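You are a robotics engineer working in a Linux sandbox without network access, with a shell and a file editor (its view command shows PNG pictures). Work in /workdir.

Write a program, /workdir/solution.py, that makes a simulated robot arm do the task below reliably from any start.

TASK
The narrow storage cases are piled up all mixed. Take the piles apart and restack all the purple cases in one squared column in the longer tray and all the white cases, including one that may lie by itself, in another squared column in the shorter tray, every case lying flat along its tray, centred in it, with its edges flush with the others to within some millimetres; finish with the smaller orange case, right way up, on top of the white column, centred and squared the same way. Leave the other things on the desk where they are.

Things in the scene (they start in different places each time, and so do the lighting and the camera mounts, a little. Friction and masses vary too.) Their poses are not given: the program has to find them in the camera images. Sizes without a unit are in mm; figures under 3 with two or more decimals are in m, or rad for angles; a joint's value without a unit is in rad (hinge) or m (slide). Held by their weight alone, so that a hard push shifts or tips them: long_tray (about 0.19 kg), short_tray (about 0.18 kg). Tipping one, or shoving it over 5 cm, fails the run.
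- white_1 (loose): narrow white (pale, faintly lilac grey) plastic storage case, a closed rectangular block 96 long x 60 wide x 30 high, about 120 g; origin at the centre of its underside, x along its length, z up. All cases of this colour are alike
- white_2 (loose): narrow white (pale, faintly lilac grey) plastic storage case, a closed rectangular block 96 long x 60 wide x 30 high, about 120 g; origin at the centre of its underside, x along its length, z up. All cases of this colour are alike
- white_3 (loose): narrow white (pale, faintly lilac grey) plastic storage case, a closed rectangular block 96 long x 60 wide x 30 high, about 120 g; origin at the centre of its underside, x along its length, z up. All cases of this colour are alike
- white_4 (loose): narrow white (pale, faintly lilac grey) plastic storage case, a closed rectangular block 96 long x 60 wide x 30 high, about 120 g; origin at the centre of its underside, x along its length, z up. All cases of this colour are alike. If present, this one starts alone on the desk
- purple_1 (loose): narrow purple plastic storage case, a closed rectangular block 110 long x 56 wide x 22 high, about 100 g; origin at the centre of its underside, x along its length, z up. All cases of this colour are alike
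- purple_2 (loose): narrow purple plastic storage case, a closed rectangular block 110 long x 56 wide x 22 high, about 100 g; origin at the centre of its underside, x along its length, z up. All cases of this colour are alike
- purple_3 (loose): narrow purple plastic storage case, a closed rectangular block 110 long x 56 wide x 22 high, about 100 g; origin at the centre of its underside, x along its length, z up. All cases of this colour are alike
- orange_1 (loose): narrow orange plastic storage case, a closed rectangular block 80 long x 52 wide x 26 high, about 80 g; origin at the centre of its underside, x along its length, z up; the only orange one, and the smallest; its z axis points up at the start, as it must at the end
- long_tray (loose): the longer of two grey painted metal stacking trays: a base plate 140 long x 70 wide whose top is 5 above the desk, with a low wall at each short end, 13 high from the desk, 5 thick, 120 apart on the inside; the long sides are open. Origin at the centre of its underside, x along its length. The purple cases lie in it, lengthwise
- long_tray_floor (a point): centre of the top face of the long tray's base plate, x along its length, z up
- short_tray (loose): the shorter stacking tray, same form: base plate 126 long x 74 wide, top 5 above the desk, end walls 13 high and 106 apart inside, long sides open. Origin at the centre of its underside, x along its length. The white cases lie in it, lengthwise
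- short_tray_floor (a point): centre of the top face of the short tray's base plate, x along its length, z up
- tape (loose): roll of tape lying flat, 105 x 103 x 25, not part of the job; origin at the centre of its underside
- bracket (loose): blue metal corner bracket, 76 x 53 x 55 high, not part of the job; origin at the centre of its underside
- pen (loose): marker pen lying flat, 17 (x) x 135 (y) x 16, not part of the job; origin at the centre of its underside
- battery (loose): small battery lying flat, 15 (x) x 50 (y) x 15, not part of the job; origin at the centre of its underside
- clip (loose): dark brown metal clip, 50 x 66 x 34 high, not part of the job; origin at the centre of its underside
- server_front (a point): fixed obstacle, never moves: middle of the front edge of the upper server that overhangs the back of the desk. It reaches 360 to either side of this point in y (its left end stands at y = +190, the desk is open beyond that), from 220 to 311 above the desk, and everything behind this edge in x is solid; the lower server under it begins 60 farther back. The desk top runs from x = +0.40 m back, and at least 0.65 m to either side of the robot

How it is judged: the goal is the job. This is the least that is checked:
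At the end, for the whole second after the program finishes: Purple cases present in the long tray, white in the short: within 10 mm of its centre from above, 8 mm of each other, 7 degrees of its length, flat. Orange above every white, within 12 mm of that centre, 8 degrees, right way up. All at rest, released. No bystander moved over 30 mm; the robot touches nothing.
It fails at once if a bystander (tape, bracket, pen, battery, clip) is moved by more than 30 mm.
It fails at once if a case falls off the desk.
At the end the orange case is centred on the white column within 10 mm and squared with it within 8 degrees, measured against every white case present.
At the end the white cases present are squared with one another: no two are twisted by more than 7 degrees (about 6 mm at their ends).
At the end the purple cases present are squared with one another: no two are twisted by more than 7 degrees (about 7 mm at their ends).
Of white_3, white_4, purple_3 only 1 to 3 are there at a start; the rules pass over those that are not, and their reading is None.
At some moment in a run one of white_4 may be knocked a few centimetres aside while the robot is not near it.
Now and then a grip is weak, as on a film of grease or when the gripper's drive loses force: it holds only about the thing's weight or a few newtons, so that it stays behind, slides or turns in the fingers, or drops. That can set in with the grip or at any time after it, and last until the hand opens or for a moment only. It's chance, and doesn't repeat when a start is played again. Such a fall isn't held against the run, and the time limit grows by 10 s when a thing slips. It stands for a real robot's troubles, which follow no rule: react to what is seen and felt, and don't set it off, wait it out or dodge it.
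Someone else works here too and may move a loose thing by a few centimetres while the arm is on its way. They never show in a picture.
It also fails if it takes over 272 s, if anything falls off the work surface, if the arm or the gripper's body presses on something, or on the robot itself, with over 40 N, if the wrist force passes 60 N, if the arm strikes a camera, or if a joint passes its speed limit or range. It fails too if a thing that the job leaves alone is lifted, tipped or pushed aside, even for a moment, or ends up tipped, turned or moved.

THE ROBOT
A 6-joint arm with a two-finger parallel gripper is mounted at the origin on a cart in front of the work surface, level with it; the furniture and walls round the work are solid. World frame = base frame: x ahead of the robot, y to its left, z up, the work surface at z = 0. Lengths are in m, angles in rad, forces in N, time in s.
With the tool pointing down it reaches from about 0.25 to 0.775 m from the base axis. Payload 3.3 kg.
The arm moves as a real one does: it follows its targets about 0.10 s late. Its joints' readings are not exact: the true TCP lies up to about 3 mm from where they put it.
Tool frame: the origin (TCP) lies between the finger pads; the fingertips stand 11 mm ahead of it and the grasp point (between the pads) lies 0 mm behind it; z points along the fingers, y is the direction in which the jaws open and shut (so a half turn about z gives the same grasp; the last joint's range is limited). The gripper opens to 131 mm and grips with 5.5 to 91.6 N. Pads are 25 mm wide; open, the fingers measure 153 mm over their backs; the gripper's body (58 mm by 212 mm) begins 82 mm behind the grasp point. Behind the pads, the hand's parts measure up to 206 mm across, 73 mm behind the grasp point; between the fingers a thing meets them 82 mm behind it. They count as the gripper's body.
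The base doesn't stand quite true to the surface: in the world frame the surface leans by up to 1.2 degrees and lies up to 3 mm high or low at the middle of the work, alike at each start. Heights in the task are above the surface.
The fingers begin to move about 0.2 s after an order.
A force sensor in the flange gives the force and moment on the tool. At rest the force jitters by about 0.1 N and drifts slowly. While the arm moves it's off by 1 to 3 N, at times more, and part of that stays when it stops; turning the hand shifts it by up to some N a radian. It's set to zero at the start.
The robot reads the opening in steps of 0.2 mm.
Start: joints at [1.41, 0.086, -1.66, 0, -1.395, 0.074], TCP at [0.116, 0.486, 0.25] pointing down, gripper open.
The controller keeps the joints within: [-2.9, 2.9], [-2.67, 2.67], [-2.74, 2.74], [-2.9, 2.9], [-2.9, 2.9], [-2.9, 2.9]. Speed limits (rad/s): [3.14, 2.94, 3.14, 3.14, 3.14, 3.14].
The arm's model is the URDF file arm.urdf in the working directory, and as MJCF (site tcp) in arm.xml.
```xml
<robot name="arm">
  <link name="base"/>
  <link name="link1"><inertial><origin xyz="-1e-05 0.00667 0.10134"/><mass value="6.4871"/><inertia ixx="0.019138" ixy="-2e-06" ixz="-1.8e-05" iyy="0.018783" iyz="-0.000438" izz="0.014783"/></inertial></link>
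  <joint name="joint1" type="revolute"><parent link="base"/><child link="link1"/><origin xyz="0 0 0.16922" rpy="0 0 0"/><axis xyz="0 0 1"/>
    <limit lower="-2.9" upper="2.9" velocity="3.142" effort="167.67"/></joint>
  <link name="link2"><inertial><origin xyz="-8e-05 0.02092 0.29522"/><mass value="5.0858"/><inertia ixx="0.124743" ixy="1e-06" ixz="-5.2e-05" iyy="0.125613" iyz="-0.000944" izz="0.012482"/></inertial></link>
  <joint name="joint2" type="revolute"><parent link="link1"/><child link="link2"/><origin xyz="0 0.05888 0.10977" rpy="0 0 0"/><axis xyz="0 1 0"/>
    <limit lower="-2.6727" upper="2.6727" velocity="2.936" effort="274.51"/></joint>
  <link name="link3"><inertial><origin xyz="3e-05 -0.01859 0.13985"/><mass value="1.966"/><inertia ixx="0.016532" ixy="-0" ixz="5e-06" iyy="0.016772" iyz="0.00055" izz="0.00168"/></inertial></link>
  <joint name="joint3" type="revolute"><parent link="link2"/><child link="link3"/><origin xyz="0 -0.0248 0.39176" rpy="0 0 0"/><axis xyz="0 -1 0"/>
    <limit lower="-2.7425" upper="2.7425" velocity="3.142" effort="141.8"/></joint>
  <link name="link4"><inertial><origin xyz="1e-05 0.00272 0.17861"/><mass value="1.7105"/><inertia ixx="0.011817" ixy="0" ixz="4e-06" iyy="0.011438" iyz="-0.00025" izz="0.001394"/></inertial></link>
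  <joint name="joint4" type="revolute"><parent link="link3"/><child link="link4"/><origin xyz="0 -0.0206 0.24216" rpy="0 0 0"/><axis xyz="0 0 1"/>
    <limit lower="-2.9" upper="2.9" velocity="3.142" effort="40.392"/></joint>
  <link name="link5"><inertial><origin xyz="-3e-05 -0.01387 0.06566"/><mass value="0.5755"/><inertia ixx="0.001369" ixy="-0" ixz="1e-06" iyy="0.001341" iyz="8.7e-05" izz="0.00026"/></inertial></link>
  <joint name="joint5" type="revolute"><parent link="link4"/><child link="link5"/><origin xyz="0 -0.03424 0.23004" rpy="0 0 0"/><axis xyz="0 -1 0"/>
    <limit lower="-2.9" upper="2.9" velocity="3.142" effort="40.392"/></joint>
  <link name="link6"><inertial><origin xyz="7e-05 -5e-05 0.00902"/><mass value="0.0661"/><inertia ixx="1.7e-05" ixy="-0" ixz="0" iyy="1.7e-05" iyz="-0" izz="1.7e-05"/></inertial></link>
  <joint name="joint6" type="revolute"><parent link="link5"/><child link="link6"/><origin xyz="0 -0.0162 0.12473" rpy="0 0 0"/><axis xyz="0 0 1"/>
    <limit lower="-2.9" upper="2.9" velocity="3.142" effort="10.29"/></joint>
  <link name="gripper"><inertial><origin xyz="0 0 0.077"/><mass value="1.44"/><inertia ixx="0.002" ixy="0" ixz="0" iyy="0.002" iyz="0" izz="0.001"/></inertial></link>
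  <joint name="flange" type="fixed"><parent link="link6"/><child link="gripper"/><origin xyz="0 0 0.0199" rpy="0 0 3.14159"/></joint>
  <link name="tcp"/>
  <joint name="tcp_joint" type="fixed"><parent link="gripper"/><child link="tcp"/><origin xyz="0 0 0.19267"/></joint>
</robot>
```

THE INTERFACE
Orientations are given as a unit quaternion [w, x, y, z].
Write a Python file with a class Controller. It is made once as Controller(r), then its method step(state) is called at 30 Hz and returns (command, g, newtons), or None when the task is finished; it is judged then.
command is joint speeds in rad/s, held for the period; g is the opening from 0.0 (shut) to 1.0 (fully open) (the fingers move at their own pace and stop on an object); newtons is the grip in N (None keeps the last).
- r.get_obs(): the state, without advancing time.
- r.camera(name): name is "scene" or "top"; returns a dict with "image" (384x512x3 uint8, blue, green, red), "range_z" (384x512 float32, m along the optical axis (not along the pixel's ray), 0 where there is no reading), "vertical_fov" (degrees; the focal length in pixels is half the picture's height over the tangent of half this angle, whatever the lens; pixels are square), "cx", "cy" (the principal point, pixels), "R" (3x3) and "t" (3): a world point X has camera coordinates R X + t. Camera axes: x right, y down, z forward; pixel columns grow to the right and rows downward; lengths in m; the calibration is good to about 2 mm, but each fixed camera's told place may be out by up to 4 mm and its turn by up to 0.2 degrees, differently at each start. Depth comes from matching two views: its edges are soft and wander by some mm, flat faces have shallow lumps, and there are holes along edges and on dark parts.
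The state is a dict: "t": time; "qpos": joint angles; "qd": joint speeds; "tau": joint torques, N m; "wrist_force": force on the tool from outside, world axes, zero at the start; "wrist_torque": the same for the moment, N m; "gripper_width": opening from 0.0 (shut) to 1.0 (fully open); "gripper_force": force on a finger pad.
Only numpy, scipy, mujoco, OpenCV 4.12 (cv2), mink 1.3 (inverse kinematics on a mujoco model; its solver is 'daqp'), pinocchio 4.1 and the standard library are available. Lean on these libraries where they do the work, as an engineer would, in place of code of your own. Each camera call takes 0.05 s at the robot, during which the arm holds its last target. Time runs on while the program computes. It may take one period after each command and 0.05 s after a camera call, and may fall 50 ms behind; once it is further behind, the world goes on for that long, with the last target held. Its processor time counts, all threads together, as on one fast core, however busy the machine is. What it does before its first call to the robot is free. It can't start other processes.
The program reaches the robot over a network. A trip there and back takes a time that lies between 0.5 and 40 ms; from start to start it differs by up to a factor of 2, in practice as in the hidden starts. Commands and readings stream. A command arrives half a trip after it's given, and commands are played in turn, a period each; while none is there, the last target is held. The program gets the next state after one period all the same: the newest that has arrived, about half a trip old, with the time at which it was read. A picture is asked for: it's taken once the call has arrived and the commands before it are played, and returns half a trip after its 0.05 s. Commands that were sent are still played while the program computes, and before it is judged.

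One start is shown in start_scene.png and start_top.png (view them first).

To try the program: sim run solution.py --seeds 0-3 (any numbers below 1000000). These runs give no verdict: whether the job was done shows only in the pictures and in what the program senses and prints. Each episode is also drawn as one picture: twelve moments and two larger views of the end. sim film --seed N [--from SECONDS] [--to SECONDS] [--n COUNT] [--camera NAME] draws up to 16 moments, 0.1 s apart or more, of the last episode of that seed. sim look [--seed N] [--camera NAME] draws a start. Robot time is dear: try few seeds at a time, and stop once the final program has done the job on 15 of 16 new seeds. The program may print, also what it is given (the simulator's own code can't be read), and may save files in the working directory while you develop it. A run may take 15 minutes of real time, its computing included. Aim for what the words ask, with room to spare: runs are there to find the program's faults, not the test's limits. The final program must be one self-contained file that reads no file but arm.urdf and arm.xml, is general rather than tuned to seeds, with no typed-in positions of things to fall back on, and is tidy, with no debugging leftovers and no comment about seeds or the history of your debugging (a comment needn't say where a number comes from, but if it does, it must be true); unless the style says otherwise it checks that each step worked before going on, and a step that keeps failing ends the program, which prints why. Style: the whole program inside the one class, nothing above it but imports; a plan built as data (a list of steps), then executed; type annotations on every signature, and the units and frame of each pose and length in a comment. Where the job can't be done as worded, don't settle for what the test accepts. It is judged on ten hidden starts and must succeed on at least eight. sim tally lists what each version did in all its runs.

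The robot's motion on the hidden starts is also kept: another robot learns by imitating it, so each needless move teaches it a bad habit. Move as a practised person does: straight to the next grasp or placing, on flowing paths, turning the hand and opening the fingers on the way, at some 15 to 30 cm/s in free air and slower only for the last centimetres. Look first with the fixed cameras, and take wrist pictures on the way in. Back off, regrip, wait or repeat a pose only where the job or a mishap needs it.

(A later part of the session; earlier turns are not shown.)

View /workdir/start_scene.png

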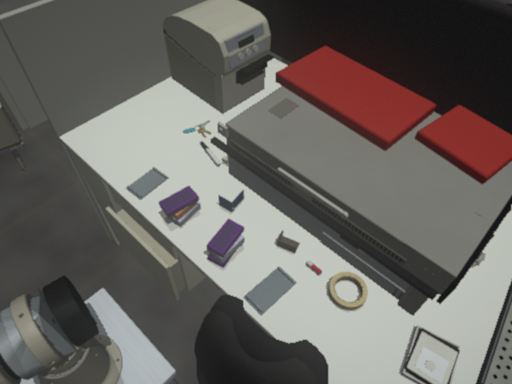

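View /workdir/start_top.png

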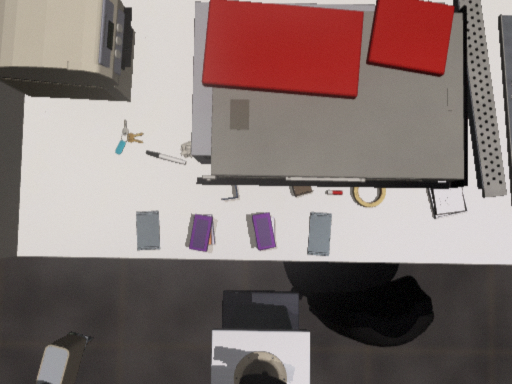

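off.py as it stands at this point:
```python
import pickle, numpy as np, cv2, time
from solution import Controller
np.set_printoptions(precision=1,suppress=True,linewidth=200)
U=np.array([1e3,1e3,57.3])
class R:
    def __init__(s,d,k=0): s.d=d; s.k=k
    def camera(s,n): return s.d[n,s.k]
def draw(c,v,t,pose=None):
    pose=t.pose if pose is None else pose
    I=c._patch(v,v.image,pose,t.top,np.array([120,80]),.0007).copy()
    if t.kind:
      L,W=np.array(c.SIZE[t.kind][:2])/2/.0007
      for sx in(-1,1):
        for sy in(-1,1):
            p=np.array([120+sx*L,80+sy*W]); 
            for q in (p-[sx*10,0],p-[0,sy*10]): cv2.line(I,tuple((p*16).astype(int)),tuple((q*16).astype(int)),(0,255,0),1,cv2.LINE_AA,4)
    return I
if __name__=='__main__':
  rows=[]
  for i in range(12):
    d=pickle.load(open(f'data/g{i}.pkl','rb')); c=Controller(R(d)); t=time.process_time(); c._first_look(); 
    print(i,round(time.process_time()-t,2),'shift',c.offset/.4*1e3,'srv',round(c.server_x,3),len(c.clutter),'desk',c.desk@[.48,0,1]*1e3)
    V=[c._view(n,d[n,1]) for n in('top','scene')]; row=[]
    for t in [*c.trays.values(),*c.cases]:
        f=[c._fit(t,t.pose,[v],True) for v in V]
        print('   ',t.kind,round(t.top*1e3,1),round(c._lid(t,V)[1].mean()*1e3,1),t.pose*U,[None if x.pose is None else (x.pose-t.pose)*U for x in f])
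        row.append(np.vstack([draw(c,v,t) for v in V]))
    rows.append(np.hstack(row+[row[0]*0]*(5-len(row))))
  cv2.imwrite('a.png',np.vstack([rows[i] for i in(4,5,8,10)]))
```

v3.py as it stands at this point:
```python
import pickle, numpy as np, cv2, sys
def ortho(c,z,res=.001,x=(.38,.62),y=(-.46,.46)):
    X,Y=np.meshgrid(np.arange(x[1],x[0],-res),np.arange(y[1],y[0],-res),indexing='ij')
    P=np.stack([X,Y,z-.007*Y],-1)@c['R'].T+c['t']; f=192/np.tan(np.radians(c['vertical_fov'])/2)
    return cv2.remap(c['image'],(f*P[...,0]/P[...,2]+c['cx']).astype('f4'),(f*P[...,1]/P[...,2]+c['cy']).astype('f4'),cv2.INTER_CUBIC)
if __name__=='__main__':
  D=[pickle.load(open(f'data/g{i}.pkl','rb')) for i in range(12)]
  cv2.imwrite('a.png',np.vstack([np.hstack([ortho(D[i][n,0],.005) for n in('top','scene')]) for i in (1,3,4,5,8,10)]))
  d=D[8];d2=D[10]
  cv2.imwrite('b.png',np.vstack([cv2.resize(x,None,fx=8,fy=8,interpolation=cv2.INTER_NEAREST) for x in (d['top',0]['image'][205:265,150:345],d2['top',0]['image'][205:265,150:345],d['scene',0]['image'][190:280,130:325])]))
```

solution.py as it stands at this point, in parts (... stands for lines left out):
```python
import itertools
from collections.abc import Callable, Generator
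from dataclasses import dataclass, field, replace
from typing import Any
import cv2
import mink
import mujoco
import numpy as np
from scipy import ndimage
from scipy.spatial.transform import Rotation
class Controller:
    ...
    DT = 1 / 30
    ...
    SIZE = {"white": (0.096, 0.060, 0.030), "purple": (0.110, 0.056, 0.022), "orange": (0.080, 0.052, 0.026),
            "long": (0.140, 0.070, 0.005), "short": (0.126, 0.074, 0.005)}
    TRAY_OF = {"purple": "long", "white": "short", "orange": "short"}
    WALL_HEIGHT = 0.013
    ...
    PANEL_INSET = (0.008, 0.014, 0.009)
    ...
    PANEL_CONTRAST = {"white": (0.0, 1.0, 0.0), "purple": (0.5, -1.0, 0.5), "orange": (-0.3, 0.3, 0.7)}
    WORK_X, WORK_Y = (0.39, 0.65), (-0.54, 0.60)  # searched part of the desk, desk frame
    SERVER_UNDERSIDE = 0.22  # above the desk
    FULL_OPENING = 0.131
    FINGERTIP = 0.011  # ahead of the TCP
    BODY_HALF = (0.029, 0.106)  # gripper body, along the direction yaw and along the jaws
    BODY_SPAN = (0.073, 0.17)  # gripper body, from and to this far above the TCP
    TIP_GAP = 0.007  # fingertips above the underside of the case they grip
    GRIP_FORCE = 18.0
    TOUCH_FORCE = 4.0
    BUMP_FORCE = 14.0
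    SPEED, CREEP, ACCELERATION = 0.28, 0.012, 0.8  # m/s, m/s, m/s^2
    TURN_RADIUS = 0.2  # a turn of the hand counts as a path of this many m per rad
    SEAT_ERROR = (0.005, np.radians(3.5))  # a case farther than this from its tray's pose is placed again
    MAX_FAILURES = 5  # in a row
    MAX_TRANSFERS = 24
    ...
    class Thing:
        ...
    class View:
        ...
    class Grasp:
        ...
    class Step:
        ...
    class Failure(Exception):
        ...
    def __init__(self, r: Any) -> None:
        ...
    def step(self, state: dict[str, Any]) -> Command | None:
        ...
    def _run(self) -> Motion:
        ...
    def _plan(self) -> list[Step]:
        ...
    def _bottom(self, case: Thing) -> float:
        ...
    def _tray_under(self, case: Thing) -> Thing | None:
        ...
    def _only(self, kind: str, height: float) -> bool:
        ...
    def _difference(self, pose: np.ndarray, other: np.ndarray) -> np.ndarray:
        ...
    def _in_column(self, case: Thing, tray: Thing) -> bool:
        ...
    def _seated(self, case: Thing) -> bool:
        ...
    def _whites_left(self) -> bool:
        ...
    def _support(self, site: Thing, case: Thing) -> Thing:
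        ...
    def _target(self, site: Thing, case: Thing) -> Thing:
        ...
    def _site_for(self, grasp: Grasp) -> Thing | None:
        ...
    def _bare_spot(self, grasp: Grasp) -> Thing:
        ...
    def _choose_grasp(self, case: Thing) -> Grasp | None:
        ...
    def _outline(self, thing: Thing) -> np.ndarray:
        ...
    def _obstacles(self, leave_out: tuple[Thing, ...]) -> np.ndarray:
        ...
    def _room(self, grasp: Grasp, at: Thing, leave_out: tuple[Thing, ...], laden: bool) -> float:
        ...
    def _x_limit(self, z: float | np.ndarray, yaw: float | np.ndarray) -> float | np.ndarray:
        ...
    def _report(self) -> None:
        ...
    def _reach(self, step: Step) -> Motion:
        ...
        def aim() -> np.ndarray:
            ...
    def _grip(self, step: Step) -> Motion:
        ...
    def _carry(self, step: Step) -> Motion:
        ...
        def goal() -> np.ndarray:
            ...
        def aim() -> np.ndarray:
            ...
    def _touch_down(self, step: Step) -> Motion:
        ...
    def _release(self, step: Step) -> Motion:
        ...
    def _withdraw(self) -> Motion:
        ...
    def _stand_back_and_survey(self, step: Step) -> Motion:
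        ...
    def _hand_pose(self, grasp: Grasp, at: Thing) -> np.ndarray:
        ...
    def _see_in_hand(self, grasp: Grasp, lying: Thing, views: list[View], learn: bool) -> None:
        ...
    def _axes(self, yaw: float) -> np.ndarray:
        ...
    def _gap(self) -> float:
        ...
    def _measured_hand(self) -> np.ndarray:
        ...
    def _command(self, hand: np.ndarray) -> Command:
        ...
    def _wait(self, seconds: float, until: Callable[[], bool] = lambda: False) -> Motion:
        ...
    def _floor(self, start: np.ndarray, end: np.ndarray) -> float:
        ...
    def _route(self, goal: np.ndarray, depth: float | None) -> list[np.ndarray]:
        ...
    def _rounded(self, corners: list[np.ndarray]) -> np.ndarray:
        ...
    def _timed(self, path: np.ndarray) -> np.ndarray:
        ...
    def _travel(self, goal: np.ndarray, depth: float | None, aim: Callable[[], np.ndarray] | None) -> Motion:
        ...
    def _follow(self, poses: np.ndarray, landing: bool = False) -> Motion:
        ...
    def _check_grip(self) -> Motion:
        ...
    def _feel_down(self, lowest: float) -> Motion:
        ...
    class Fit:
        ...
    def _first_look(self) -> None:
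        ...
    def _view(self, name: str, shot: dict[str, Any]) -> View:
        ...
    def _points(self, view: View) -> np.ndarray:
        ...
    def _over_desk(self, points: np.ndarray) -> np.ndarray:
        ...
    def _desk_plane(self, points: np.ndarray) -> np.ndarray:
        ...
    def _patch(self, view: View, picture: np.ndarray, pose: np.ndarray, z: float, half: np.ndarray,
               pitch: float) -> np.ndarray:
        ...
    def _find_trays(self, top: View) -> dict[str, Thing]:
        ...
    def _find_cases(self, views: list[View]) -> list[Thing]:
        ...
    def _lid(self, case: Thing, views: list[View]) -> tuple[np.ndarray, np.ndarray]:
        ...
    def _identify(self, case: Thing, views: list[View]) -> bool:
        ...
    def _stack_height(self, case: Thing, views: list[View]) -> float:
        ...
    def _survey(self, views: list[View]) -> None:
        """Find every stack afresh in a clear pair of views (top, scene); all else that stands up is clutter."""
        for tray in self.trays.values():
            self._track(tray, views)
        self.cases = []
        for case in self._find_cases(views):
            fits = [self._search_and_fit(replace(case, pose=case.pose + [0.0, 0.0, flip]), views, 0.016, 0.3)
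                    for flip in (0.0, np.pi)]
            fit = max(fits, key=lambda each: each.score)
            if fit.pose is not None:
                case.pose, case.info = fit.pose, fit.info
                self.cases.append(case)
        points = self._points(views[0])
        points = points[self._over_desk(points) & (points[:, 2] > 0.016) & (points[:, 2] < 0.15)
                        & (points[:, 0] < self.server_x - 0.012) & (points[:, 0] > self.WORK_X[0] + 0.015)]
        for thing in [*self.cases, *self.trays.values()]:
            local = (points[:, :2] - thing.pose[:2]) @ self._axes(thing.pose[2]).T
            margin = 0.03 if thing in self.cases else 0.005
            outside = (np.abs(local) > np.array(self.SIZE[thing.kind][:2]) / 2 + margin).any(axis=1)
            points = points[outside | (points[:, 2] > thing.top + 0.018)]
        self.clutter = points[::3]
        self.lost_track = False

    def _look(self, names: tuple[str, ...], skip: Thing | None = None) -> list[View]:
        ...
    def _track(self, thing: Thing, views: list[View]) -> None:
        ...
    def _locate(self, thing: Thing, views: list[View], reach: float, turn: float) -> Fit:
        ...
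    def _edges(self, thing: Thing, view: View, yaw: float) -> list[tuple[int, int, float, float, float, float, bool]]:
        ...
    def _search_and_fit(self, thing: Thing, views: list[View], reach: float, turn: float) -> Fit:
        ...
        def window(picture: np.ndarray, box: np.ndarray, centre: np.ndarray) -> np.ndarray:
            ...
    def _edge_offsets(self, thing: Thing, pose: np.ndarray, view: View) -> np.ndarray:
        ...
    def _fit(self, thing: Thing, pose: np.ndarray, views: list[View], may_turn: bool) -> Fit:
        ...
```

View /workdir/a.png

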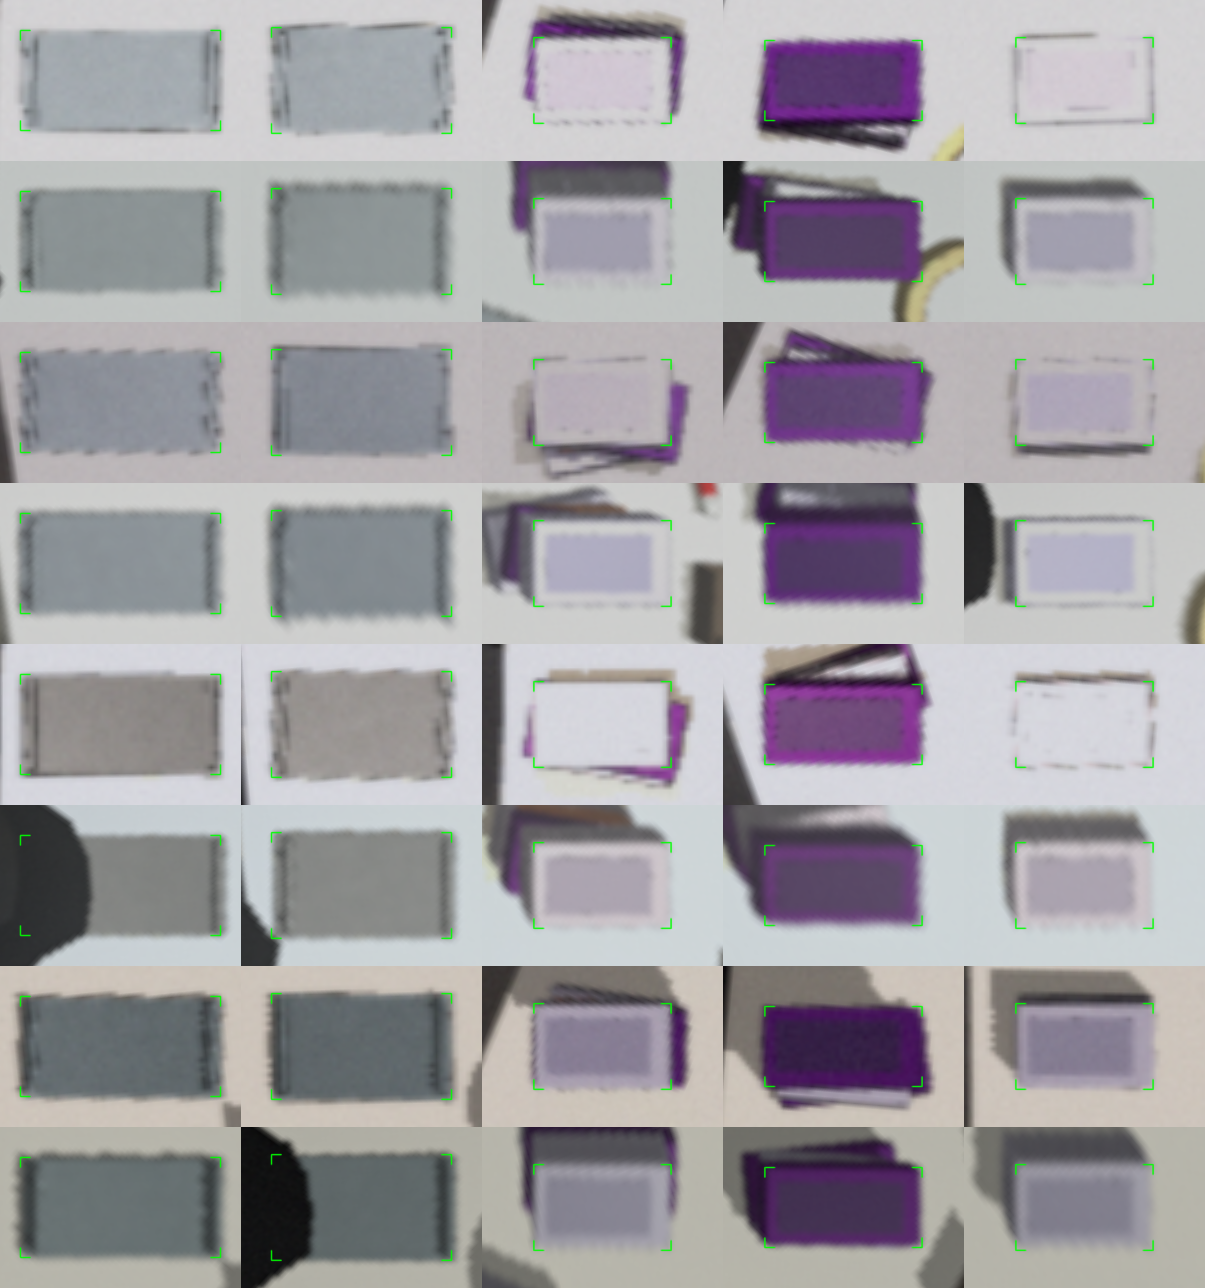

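```bash
cd /workdir; sed -i 's/for flip in (0.0, np.pi)\]/for flip in (0.0,)]/' solution.py; cat > off2.py <<'E'
from off import *
from collections import defaultdict
A=defaultdict(list); H=[]
for i in range(12):
    d=pickle.load(open(f'data/g{i}.pkl','rb')); c=Controller(R(d)); c._first_look()
    for t in [*c.trays.values(),*c.cases]:
        for n in('top','scene'):
            for r in c._edge_offsets(t,t.pose,c._view(n,d[n,1])):
                if r[5]>.4: A[n,t.kind,int(r[3]),int(r[0]),int(r[1])].append(r[4]*1e3)
        if t in c.cases:
            top=.078 if t.top>.08 and t.top<.09 else t.top
            H.append([c._lid(t,[c._view(n,d[n,k])])[1].mean()-top for n in('top','scene') for k in range(3)])
for k in sorted(A): print(k,len(A[k]),np.round(np.percentile(A[k],[15,50,85]),1))
H=np.array(H)*1e3; print(H.mean(0),H.std(0),H[:,[0,3]].mean(1).std(),H.mean(1).std(),H[:,:3].mean(1).std(),H[:,3:].mean(1).std())
E
python off2.py
```

```text
('scene', 'long', 0, 0, -1) 72 [-1.5 -0.7 -0. ]
('scene', 'long', 0, 0, 1) 49 [-3.3 -2.3 -0.8]
('scene', 'long', 0, 1, -1) 174 [-0.7 -0.1  0.4]
('scene', 'long', 0, 1, 1) 172 [-0.9 -0.   0.5]
('scene', 'purple', 0, 0, -1) 60 [-0.9 -0.2  1.1]
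('scene', 'purple', 0, 0, 1) 83 [-2.3 -1.6 -0.7]
('scene', 'purple', 0, 1, -1) 154 [-1.  -0.   1.2]
('scene', 'purple', 0, 1, 1) 162 [-1.8 -1.2 -0.7]
('scene', 'purple', 1, 0, -1) 48 [-0.4  0.   0.3]
('scene', 'purple', 1, 0, 1) 56 [-0.   0.4  0.9]
('scene', 'purple', 1, 1, -1) 125 [-2.1 -1.1 -0.6]
('scene', 'purple', 1, 1, 1) 124 [-1.3 -0.7 -0.3]
('scene', 'short', 0, 0, -1) 69 [-1.1 -0.4  0.2]
('scene', 'short', 0, 0, 1) 54 [-3.8 -1.4 -0.4]
('scene', 'short', 0, 1, -1) 146 [-0.7 -0.2  0.4]
('scene', 'short', 0, 1, 1) 146 [-0.6  0.   0.6]
('scene', 'white', 0, 0, -1) 116 [-0.8  0.2  0.7]
('scene', 'white', 0, 0, 1) 104 [-3.4 -0.3  1.1]
('scene', 'white', 0, 1, -1) 200 [-0.7  0.2  1.1]
('scene', 'white', 0, 1, 1) 175 [-3.2 -0.8  1. ]
('scene', 'white', 1, 0, -1) 80 [-0.3 -0.   0.6]
('scene', 'white', 1, 0, 1) 80 [-0.2  0.3  0.8]
('scene', 'white', 1, 1, -1) 160 [-1.5 -0.8 -0.2]
('scene', 'white', 1, 1, 1) 148 [-0.9 -0.5  0.4]
('top', 'long', 0, 0, -1) 70 [-1.8 -0.2  0.7]
('top', 'long', 0, 0, 1) 82 [-0.9 -0.1  1.3]
('top', 'long', 0, 1, -1) 180 [-0.1  0.7  1.8]
('top', 'long', 0, 1, 1) 180 [-0.4  0.7  1.6]
('top', 'purple', 0, 0, -1) 70 [0.  0.8 1.9]
('top', 'purple', 0, 0, 1) 67 [-0.3  0.8  3.1]
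('top', 'purple', 0, 1, -1) 165 [-1.6 -0.6  0.6]
('top', 'purple', 0, 1, 1) 164 [-1.6 -0.7  0.7]
('top', 'purple', 1, 0, -1) 54 [-0.3  0.1  0.6]
('top', 'purple', 1, 0, 1) 56 [-0.4 -0.   0.6]
('top', 'purple', 1, 1, -1) 126 [-1.4 -0.9 -0.4]
('top', 'purple', 1, 1, 1) 125 [-1.2 -0.7 -0.2]
('top', 'short', 0, 0, -1) 96 [-1.  -0.4  0.7]
('top', 'short', 0, 0, 1) 96 [-1.5 -0.3  0.9]
('top', 'short', 0, 1, -1) 156 [-0.1  0.8  1.9]
('top', 'short', 0, 1, 1) 156 [-0.3  0.4  1.3]
('top', 'white', 0, 0, -1) 114 [-2.5 -1.4  0. ]
('top', 'white', 0, 0, 1) 119 [-3.1 -1.7  0.4]
('top', 'white', 0, 1, -1) 191 [-2.2 -1.1  0. ]
('top', 'white', 0, 1, 1) 198 [-3.1 -1.4 -0.1]
('top', 'white', 1, 0, -1) 66 [-0.5  0.1  0.7]
('top', 'white', 1, 0, 1) 67 [-1.2 -0.3  0.8]
('top', 'white', 1, 1, -1) 134 [-1.2 -0.4  0.4]
('top', 'white', 1, 1, 1) 134 [-1.8 -1.  -0.2]
[-0.3  0.  -0.  -0.1 -0.1 -0.1] [1.  1.3 1.5 1.  1.1 1.2] 0.6468042 0.6318387 1.0700089 0.95695686
```

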